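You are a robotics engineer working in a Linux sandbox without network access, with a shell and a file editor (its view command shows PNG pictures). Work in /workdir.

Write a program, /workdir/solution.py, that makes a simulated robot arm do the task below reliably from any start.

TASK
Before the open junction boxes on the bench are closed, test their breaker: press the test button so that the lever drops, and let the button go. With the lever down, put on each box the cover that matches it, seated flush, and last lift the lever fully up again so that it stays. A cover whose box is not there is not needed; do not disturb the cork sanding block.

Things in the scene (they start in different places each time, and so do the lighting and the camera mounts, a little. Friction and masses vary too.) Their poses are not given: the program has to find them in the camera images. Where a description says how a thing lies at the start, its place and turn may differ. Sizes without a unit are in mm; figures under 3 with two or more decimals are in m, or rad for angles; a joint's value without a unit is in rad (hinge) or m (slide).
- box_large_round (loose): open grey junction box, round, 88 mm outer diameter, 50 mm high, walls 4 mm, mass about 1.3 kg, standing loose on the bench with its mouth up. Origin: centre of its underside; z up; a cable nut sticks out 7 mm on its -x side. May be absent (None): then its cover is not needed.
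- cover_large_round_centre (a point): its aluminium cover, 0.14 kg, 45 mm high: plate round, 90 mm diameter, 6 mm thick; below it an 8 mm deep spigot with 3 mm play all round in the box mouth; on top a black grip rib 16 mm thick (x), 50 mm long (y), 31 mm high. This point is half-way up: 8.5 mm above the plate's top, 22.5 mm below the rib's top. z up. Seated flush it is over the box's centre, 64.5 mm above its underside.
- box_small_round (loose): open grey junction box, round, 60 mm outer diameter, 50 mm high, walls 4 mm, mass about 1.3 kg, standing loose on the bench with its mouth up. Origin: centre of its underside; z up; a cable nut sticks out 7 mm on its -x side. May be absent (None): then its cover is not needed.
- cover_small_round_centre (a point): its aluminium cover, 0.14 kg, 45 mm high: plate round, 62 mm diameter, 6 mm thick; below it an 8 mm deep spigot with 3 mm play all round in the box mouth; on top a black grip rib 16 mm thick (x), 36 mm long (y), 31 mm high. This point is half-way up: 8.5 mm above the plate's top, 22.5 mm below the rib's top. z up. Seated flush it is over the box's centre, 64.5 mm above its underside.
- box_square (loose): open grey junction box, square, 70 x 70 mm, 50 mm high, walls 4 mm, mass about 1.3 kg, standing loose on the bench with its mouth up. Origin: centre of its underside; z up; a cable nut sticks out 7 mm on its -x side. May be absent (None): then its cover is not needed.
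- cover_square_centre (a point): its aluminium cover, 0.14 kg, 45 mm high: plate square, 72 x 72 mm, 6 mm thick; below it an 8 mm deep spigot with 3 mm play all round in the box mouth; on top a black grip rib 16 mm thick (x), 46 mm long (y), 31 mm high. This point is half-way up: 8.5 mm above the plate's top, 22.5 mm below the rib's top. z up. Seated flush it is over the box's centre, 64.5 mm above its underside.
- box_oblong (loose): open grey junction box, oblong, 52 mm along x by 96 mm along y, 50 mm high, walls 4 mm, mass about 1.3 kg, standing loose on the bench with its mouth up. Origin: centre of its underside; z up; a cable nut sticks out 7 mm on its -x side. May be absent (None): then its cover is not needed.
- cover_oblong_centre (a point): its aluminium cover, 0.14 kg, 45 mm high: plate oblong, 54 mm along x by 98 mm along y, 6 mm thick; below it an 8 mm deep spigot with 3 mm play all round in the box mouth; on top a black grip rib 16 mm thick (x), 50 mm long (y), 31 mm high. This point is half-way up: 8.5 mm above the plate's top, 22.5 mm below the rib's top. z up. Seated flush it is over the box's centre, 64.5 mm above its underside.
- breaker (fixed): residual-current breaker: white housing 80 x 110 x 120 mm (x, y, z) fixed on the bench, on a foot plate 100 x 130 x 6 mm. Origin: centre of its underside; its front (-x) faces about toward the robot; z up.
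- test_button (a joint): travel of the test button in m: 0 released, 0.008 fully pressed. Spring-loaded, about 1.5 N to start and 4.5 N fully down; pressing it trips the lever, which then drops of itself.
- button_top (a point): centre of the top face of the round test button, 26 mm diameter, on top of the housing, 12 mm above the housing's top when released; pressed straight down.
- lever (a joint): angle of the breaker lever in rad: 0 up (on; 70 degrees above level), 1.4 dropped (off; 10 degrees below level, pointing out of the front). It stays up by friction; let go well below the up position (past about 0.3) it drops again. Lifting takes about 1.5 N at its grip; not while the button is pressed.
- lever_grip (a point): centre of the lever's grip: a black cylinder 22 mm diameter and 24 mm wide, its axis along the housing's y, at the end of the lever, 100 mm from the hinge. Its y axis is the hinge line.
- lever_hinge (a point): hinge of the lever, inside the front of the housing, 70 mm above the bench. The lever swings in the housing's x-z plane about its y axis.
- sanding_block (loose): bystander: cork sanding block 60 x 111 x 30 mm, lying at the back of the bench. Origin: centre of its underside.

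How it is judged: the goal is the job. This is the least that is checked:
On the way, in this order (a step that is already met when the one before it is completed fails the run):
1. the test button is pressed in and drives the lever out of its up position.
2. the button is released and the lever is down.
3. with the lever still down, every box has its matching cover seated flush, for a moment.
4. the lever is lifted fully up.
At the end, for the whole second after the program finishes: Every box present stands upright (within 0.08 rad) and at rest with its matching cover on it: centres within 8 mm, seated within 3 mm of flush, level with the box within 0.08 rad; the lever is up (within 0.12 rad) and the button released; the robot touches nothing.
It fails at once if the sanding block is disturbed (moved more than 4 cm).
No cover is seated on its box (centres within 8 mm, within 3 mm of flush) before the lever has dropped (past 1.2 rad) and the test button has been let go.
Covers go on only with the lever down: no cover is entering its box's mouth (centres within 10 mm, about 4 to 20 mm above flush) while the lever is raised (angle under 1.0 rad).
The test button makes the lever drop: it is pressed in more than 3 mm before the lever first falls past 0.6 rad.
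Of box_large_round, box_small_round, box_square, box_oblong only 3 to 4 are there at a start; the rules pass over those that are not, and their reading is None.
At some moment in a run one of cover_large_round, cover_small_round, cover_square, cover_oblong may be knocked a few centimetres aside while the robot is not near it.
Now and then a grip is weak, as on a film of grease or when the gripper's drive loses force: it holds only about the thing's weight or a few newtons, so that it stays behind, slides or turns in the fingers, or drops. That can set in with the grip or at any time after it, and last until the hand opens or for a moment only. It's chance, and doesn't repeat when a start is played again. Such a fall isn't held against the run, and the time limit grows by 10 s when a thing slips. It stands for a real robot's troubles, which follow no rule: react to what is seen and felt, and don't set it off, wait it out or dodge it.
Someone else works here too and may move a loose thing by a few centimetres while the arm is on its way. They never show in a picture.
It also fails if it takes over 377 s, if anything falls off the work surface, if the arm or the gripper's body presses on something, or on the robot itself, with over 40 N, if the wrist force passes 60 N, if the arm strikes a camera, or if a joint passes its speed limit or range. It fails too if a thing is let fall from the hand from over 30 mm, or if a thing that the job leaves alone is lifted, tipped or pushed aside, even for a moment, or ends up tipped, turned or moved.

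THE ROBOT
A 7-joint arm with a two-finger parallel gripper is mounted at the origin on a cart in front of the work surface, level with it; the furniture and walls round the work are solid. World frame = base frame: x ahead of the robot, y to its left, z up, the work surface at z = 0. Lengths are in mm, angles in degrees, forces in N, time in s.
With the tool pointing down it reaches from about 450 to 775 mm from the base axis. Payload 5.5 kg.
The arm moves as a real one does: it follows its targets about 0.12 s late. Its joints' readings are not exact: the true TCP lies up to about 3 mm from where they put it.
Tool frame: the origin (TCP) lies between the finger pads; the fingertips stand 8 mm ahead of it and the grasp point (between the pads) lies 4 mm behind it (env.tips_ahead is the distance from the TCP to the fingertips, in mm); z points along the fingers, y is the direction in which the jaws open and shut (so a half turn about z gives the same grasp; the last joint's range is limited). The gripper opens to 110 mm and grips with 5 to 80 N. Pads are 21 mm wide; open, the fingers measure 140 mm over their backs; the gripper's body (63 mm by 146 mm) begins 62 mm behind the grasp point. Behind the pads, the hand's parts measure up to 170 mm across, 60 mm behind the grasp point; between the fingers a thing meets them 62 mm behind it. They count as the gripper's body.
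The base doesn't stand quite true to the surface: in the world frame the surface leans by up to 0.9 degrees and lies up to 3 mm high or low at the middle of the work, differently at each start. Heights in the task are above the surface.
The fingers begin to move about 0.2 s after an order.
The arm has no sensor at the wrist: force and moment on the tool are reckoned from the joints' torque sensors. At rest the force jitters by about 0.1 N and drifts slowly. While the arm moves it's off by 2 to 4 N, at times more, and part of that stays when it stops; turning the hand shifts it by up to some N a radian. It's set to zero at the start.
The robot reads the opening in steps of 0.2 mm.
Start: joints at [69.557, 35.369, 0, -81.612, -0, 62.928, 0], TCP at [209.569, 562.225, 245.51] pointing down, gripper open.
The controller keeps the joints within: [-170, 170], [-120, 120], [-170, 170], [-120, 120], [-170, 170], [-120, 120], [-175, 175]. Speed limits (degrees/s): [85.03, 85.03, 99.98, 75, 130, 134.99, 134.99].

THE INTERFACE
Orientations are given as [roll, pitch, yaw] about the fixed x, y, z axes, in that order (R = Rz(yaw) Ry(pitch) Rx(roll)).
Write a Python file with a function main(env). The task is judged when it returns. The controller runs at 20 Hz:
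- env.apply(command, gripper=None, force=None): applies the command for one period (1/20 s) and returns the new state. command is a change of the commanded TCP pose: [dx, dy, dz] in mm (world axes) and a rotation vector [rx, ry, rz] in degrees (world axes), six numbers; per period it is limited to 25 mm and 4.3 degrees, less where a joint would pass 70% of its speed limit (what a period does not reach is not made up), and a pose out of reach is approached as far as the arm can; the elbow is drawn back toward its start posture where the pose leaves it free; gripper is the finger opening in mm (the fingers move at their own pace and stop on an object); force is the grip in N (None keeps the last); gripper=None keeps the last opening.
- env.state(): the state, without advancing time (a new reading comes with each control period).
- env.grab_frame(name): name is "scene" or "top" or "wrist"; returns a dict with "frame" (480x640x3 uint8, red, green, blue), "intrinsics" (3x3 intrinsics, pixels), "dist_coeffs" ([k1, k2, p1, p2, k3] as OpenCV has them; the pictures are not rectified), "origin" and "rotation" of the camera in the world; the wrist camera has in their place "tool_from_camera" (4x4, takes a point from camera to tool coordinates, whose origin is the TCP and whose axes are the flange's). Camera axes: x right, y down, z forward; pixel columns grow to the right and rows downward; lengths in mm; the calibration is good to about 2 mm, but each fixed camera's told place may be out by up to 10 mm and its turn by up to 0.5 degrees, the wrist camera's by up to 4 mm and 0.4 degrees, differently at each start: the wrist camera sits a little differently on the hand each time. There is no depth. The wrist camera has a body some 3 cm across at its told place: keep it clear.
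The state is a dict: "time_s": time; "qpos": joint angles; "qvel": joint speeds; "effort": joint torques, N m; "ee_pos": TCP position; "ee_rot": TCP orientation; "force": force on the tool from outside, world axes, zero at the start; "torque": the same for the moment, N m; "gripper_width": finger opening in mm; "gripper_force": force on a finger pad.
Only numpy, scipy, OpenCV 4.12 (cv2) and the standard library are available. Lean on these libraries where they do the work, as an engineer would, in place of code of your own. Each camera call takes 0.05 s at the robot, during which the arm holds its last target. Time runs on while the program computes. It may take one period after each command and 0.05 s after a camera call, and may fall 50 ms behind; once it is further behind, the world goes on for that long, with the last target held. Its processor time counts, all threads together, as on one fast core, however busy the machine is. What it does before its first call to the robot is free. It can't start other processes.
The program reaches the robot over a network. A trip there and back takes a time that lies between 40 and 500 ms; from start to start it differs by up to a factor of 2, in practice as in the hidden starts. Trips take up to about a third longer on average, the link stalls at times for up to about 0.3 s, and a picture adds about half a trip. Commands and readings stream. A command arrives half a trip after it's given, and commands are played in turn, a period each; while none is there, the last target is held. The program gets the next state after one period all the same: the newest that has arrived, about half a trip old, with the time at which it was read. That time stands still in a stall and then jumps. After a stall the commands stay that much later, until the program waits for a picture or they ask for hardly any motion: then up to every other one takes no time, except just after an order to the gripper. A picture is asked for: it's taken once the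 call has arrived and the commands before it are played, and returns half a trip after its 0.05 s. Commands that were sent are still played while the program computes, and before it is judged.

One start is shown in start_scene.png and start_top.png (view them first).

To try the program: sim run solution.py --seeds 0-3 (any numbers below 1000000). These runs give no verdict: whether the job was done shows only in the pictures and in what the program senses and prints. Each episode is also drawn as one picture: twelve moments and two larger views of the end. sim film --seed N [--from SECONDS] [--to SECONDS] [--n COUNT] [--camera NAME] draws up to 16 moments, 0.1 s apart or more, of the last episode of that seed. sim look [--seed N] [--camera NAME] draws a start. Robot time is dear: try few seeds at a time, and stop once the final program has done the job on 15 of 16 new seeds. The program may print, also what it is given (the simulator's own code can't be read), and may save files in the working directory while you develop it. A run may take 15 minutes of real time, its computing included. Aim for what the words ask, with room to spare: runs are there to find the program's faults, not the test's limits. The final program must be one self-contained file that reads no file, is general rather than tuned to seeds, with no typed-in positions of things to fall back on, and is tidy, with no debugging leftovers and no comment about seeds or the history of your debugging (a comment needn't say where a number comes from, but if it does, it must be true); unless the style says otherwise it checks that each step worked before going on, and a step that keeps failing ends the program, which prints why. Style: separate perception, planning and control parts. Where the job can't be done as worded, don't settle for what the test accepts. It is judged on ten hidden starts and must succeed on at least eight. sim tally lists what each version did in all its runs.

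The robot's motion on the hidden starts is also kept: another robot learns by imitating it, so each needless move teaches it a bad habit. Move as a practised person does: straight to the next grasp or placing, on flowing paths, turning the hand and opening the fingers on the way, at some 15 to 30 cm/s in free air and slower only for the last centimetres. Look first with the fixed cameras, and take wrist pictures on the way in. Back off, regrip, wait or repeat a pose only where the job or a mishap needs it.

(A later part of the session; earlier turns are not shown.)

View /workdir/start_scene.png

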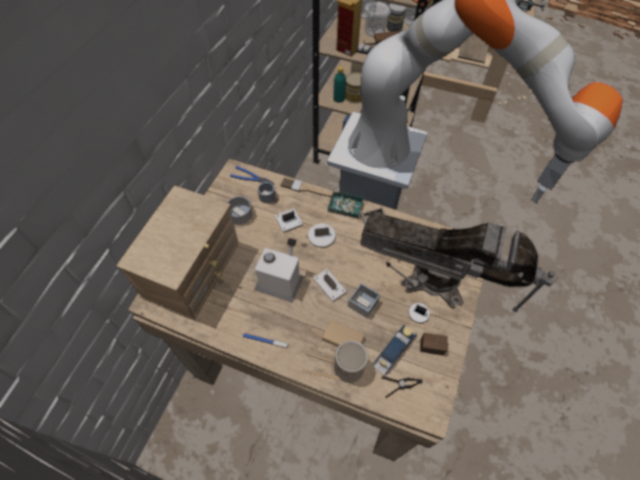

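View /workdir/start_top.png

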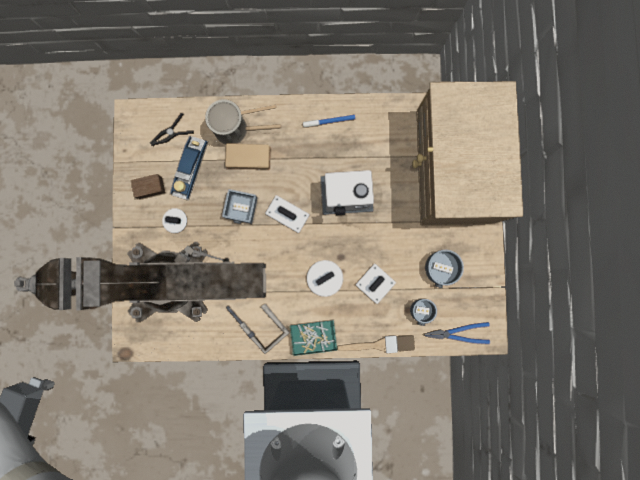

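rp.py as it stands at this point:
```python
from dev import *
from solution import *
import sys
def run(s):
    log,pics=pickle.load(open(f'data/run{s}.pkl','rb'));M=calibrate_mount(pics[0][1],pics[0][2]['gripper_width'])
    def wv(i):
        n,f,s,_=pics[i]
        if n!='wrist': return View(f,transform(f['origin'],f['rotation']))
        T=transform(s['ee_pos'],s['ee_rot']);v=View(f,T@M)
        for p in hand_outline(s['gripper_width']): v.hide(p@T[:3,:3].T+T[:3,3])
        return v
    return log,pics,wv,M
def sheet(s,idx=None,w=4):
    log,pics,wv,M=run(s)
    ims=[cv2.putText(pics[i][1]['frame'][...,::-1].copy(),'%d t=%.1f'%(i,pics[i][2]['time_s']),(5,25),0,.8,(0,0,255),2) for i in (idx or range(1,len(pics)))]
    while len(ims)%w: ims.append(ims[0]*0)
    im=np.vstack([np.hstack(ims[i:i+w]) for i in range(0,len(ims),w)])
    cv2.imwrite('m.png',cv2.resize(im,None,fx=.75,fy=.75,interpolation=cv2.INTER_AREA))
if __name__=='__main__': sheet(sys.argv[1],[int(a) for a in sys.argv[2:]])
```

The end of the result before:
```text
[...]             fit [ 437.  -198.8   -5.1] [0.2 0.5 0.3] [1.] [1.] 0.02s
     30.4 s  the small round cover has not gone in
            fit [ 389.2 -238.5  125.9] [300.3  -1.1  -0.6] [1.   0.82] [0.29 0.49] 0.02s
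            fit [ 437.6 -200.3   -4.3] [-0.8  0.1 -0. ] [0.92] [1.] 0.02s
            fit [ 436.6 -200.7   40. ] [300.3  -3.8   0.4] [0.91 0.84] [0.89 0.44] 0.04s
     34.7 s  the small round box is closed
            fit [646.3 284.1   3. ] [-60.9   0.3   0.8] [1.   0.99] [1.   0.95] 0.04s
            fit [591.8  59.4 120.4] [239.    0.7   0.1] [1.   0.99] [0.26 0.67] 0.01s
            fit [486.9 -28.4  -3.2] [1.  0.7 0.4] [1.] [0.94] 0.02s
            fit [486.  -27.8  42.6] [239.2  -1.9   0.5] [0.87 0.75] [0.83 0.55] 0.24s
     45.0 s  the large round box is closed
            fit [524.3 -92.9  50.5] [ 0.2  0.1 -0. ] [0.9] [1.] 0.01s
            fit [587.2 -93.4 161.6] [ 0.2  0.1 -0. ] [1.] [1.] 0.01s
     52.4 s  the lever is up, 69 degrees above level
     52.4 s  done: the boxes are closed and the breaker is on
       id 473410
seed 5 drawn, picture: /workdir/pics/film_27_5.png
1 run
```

```bash
cd /workdir; python3 - <<'E'
from rp import *
for s,a,b in ((9,19.9,21.3),(5,11.8,13.2)):
    log,pics,wv,M=run(s)
    for c,k,r in log:
        if a<r['time_s']<b: print(round(r['time_s'],2),c[2].round(1),k,r['ee_pos'][2].round(1),r['force'],round(r['gripper_width'],1),round(r['gripper_force'],1))
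    print([(i,round(p[2]['time_s'],1)) for i,p in enumerate(pics)])
ims=[]
for s,idx in((9,(14,15,16)),(9,(17,9,10)),(5,(8,9,10)),(5,(11,14,15))):
    log,pics,wv,M=run(s);ims.append(np.hstack([pics[i][1]['frame'][...,::-1] for i in idx]))
cv2.imwrite('m.png',np.vstack(ims))
E
```

View /workdir/m.png

```text
19.95 0.0 {} 35.7 [-0.96  1.56 -2.99] 33.9 0.0
20.0 0.0 {} 34.1 [-1.29  2.31 -2.35] 33.9 0.0
20.04 0.0 {} 33.3 [-0.83  2.43 -1.93] 33.9 0.0
20.09 0.0 {} 32.9 [-1.08  1.93 -1.36] 33.9 0.0
20.14 0.0 {} 32.7 [-0.81  2.15 -1.69] 33.9 0.0
20.19 0.2 {} 32.6 [-0.91  2.06 -1.57] 33.9 0.0
20.23 0.6 {} 32.6 [-1.11  2.06 -1.63] 33.9 0.0
20.27 1.3 {} 32.6 [-0.9   2.08 -1.42] 33.9 0.0
20.32 2.6 {} 32.6 [-0.82  2.25 -1.5 ] 29.3 0.0
20.38 4.2 {} 32.6 [-0.9   2.27  0.17] 16.0 14.0
20.44 5.9 {} 32.6 [-0.86  2.06 -1.69] 16.0 14.0
20.49 7.7 {} 32.7 [-1.25  1.88 -2.9 ] 16.0 14.0
20.55 9.3 {} 33.1 [-1.02  1.54 -3.13] 16.0 14.0
20.59 10.7 {} 33.9 [-0.75  2.18 -3.25] 16.0 14.0
20.64 11.7 {} 35.5 [ 0.51  2.13 -3.95] 16.0 14.0
20.7 12.3 {} 39.1 [ 0.98  1.95 -4.2 ] 16.0 14.0
20.74 12.5 {} 42.8 [-0.35  1.03 -5.21] 16.0 14.0
20.74 12.0 {} 42.8 [-0.35  1.03 -5.21] 16.0 14.0
20.79 10.8 {} 48.9 [-0.47  1.42 -4.69] 16.0 14.0
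20.86 8.9 {} 59.5 [ 0.01  1.86 -3.05] 13.6 12.8
20.86 6.4 {} 59.5 [ 0.01  1.86 -3.05] 13.6 12.8
20.98 4.0 {} 84.0 [ 0.22  0.76 -2.94] 1.2 0.0
21.02 1.4 {} 95.9 [-0.07  1.95 -1.32] 0.5 0.0
21.09 0.9 {} 111.4 [-1.09  2.13  2.28] 0.5 0.0
21.15 0.4 {} 120.9 [-0.76  1.85 -4.41] 0.5 0.0
21.2 0.0 {} 129.2 [-0.56  1.91 -2.97] 0.5 0.0
21.24 0.1 {} 136.2 [-1.56  1.11 -1.41] 0.5 0.0
[(0, 0.3), (1, 0.6), (2, 5.7), (3, 7.8), (4, 10.5), (5, 14.2), (6, 16.5), (7, 18.6), (8, 22.7), (9, 28.2), (10, 31.4), (11, 33.6), (12, 37.0), (13, 39.3), (14, 41.9), (15, 46.4), (16, 48.9), (17, 50.7), (18, 52.2), (19, 52.5), (20, 57.1), (21, 57.5)]
11.81 0.0 {} 34.7 [ 1.83 -0.8  -1.77] 33.9 0.0
11.83 0.0 {} 33.7 [ 2.   -0.39 -0.97] 33.9 0.0
11.88 0.0 {} 32.4 [ 2.46 -0.95 -0.66] 33.9 0.0
11.96 0.0 {} 31.6 [ 2.88 -0.29 -0.57] 33.9 0.0
12.01 0.2 {} 31.4 [ 3.08 -0.04 -0.1 ] 33.9 0.0
12.03 0.6 {} 31.4 [ 3.12 -0.4   0.05] 33.9 0.0
12.08 1.3 {} 31.3 [ 3.13 -0.26 -0.08] 33.9 0.0
12.16 2.6 {} 31.3 [ 3.06 -0.49 -0.13] 33.9 0.0
12.21 4.2 {} 31.3 [ 3.23 -0.43 -0.19] 24.9 0.0
12.25 5.9 {} 31.3 [ 3.18 -2.11 -0.95] 16.0 14.0
12.3 7.7 {} 31.3 [ 2.88 -0.55 -0.6 ] 16.0 14.0
12.36 9.3 {} 31.4 [ 2.74 -0.47 -2.22] 16.0 14.0
12.41 10.7 {} 31.6 [ 3.2  -0.66 -2.47] 16.0 14.0
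12.46 11.7 {} 32.4 [ 3.55 -0.65 -2.92] 16.0 14.0
12.51 12.4 {} 33.9 [ 2.78 -0.35 -3.19] 16.0 14.0
12.56 12.7 {} 36.5 [ 2.05 -0.89 -3.34] 16.0 14.0
12.57 12.7 {} 37.7 [ 2.59 -0.63 -3.19] 16.0 14.0
12.62 12.4 {} 42.4 [ 3.06 -1.42 -2.07] 16.0 14.0
12.68 11.5 {} 48.7 [ 3.67 -1.53 -3.7 ] 15.7 14.0
12.72 10.0 {} 56.7 [ 2.97  0.4  -2.31] 12.6 0.0
12.78 7.9 {} 66.2 [ 2.86 -0.15 -0.48] 4.4 0.0
12.87 3.9 {} 86.6 [ 4.65 -0.26 -1.62] 0.7 0.0
12.92 2.5 {} 98.8 [ 3.86 -0.18 -0.69] 0.5 0.0
12.97 1.1 {} 111.3 [ 4.34  0.23 -1.02] 0.5 0.0
13.0 0.0 {} 119.6 [ 3.3  -0.54 -1.49] 0.5 0.0
13.05 0.2 {} 131.9 [ 3.79  1.27 -0.64] 0.5 0.0
13.1 0.5 {} 143.3 [ 3.94  0.36 -0.5 ] 0.5 0.0
13.17 1.1 {} 156.3 [4.24 0.06 2.33] 0.5 0.0
[(0, 0.5), (1, 0.9), (2, 6.2), (3, 8.4), (4, 10.4), (5, 14.6), (6, 19.9), (7, 22.7), (8, 25.4), (9, 28.9), (10, 32.1), (11, 34.7), (12, 38.4), (13, 42.3), (14, 45.0), (15, 47.1), (16, 47.7), (17, 52.4), (18, 52.8)]
```

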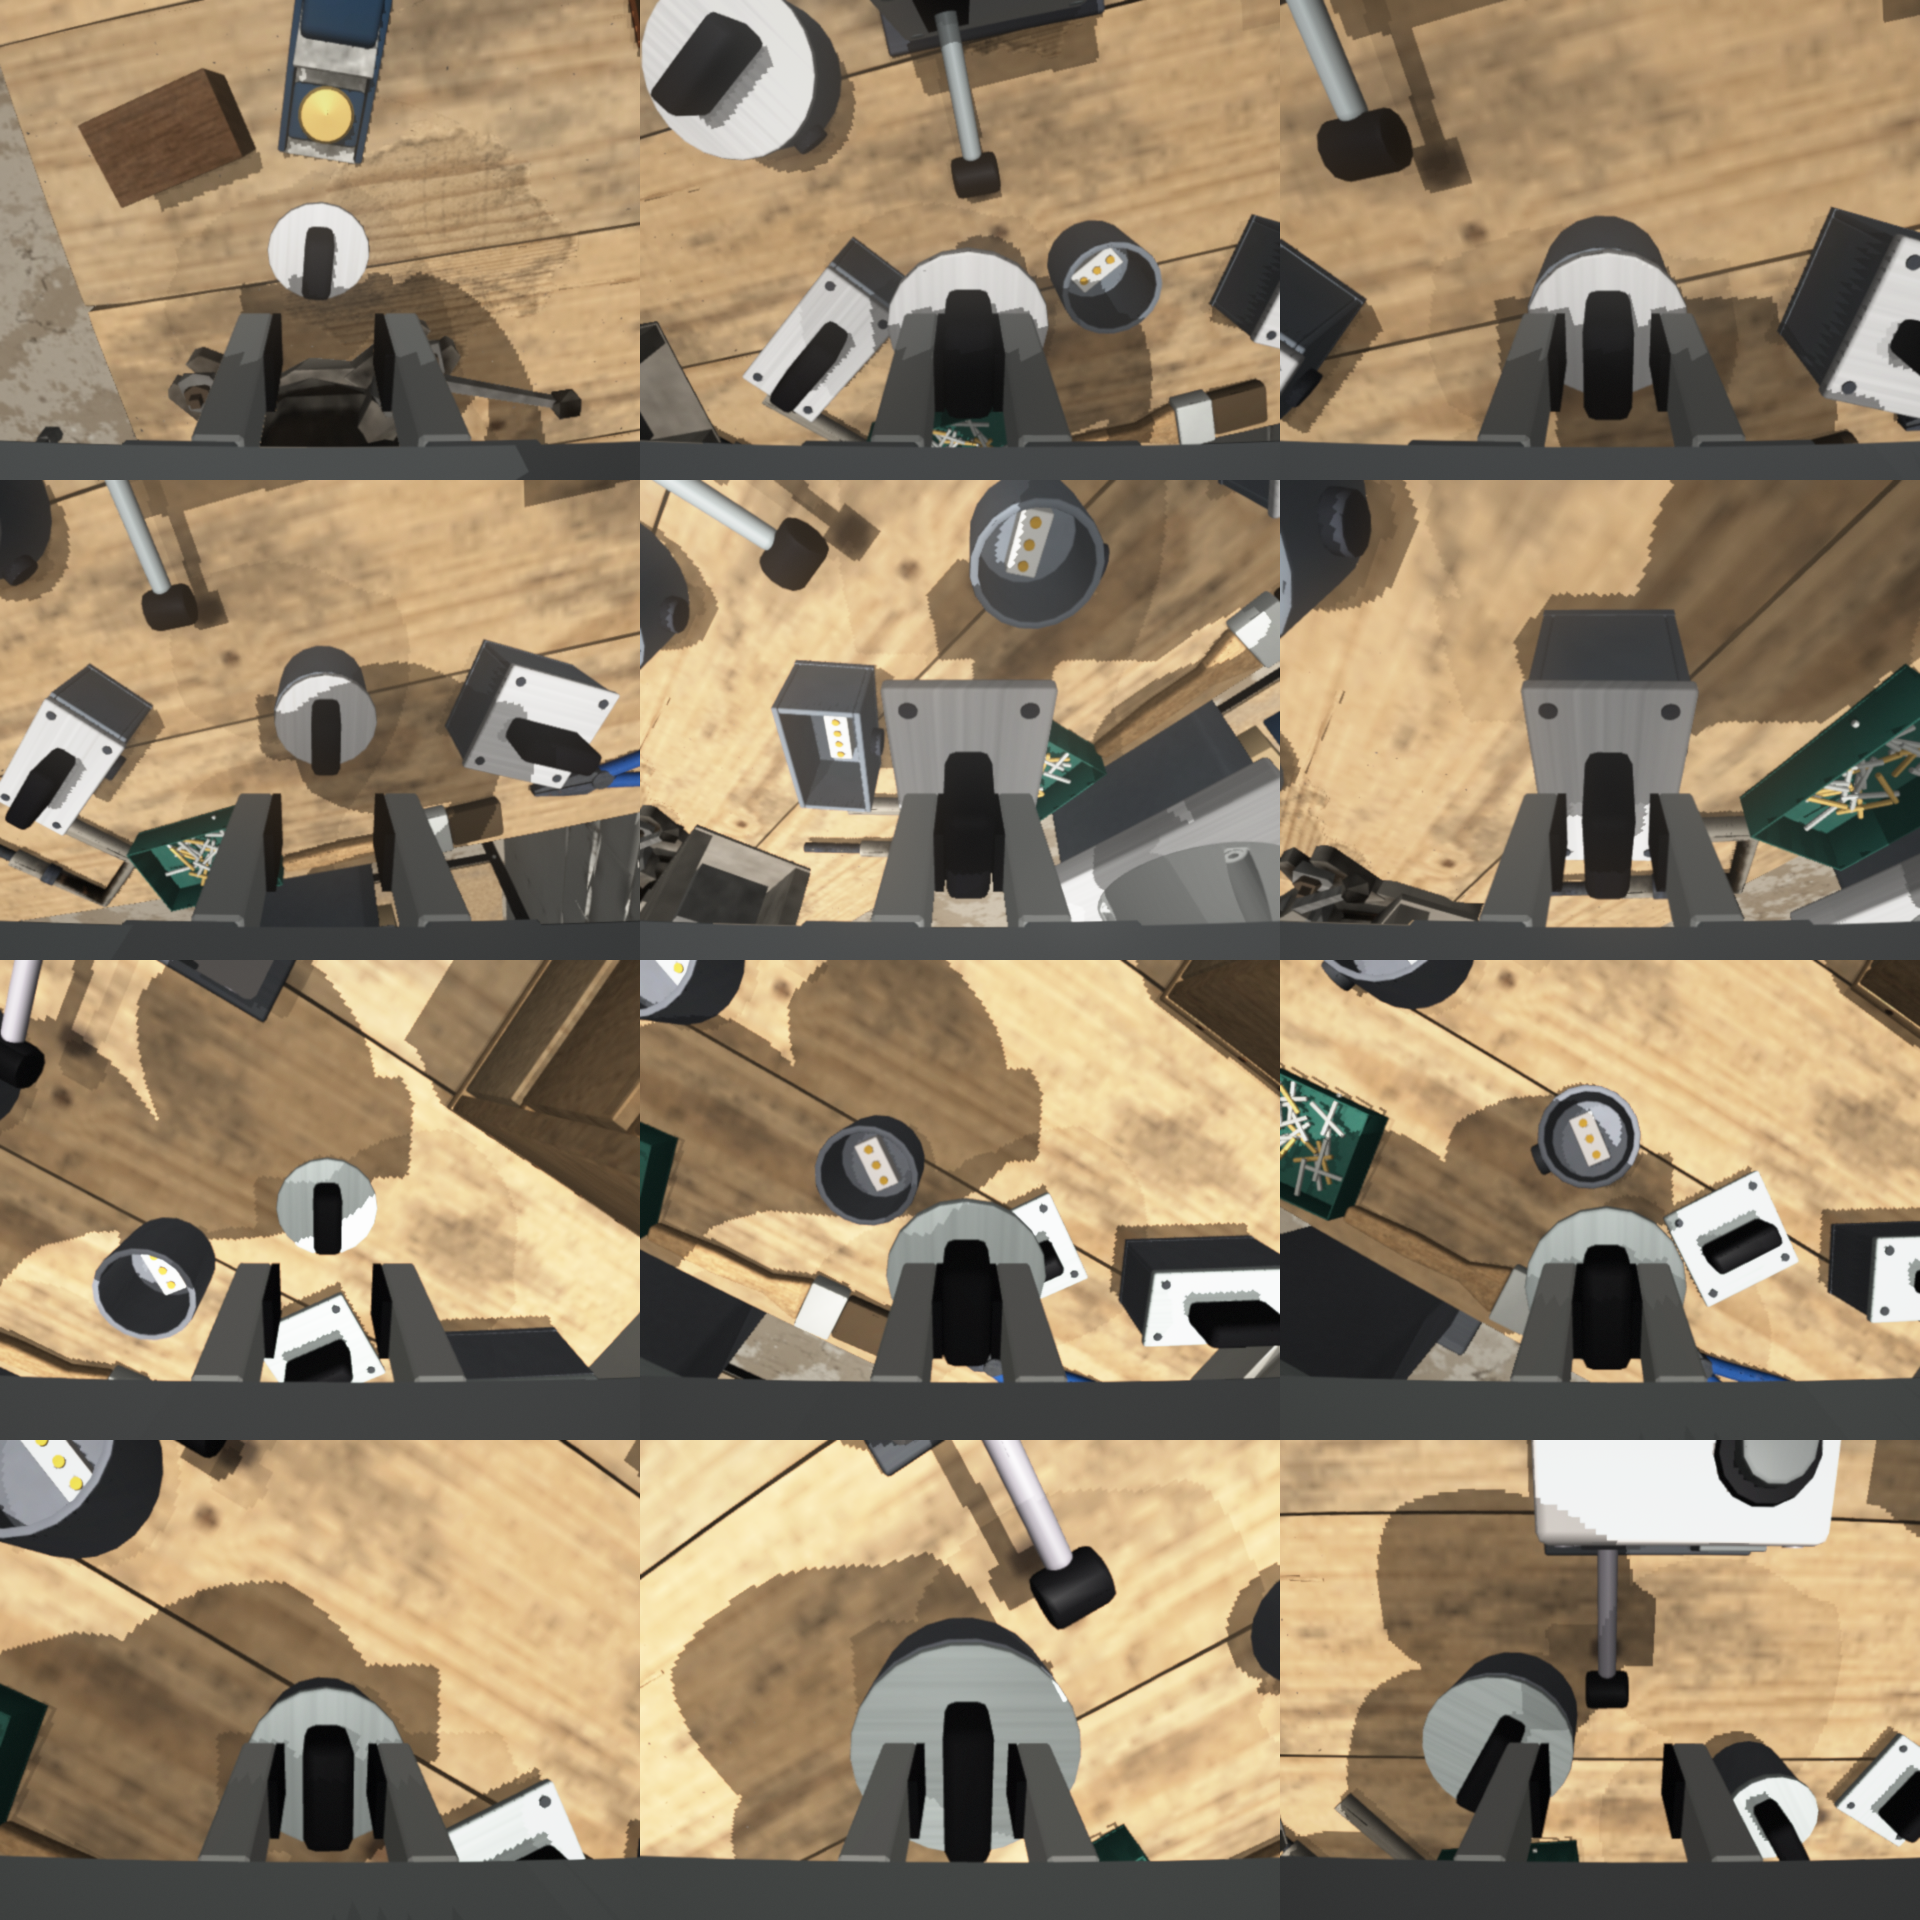

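```bash
cd /workdir; cat > dr.py <<'E'
from rp import *
def draw(v,frame,model,pose,box=(200,200,460,460),z=3):
    x0,y0,x1,y1=box;im=cv2.resize((255*(frame[y0:y1,x0:x1,::-1]/255)**.7).astype('u1'),None,fx=z,fy=z,interpolation=cv2.INTER_CUBIC);mask=v.clear.copy()
    for V,cue in model:
        W=to_world(pose,V);a,b,t,n,_=outline_samples(v,W,mask);v.hide(W,mask)
        if not len(a): continue
        px=v.project(W[a]*(1-t)+W[b]*t);o,st=find_edges(v,px,n,cue,4)
        for p,q,f in zip(px,px+o[:,None]*n,st):
            cv2.circle(im,tuple(((p-[x0,y0]+.5)*z).astype(int)),1,(255,0,0),-1)
            if f: cv2.circle(im,tuple(((q-[x0,y0]+.5)*z).astype(int)),2,(0,200,0) if np.linalg.norm(p-q)<1.2 else (0,0,255),-1)
    return im
if __name__=='__main__':
  ims=[];k=KINDS[1]
  for s,i in((5,9),(5,10),(5,11),(9,15),(9,16),(0,6)):
    log,pics,wv,M=run(s);v=wv(i);st=pics[i][2];e=upright(st['ee_pos']-[0,0,32],np.radians(st['ee_rot'][2]+90))
    for cue in('light','hue'):
      for sp in((6,6,6,.1,.06,.06),(3,3,3,.05,.01,.01)):
        f=fit_model(v,cover_model(k,cue),e,sp,(10,5,3,2));print(s,i,cue,(f.pose-e)[:3]@turn(e[3]),np.degrees(f.pose[4:]),np.array(f.support))
    ims.append(draw(v,pics[i][1]['frame'],cover_model(k),f.pose,(220,200,440,440)))
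  cv2.imwrite('m.png',np.vstack([np.hstack(ims[:3]),np.hstack(ims[3:])]))
E
python3 dr.py
```

View /workdir/m.png

```text
5 9 light [-0.25 -3.14  3.17] [-7.04  1.39] [0.62 0.78]
5 9 light [ 0.02 -2.45 -0.81] [-0.04 -0.15] [0.48 0.77]
5 9 hue [ 0.31 -0.27  2.12] [-0.56 -1.05] [1.   0.65]
5 9 hue [ 0.1  -0.19  1.8 ] [-0.01 -0.12] [0.97 0.63]
5 10 light [ 0.1  -1.42  4.5 ] [-1.82 -0.26] [0.66 0.9 ]
5 10 light [ 0.02 -1.22  2.94] [-0.21  0.03] [0.4  0.91]
5 10 hue [-0.01 -0.05  4.05] [0.87 0.1 ] [1.   0.98]
5 10 hue [ 0.   -0.16  4.45] [0.28 0.01] [1.   0.98]
5 11 light [ 0.   -1.38  6.98] [-3.59  0.42] [0.91 0.83]
5 11 light [ 0.11 -0.9   4.19] [-0.09  0.18] [0.79 0.97]
5 11 hue [-0.08  0.32  5.8 ] [0.55 0.57] [1.   0.58]
5 11 hue [-0.    0.2   5.63] [0.26 0.43] [1.   0.56]
9 15 light [-0.42 -3.06  2.26] [-5.11  2.82] [0.51 0.77]
9 15 light [ 0.05 -1.64  2.35] [0.19 0.  ] [0.38 0.98]
9 15 hue [-0.15 -0.66  2.3 ] [-1.55  1.18] [0.92 0.76]
9 15 hue [ 0.15 -0.53  1.3 ] [-0.13 -0.04] [0.86 0.77]
9 16 light [ 0.2  -2.88 -1.15] [ 1.15 -0.81] [0.54 0.89]
9 16 light [ 0.07 -2.95 -1.05] [ 0.71 -0.5 ] [0.58 0.86]
9 16 hue [-0.49  0.95  3.44] [0.87 0.38] [0.87 0.68]
9 16 hue [-0.46  0.77  3.57] [0.21 0.33] [0.86 0.69]
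0 6 light [0.03 0.26 0.7 ] [ 0.64 -0.29] [1.   0.61]
0 6 light [-0.03  0.11  0.64] [ 0.32 -0.18] [0.99 0.63]
0 6 hue [0.01 0.81 1.37] [ 0.74 -0.28] [0.98 0.92]
0 6 hue [0.01 0.72 1.34] [ 0.49 -0.25] [0.99 0.93]
```

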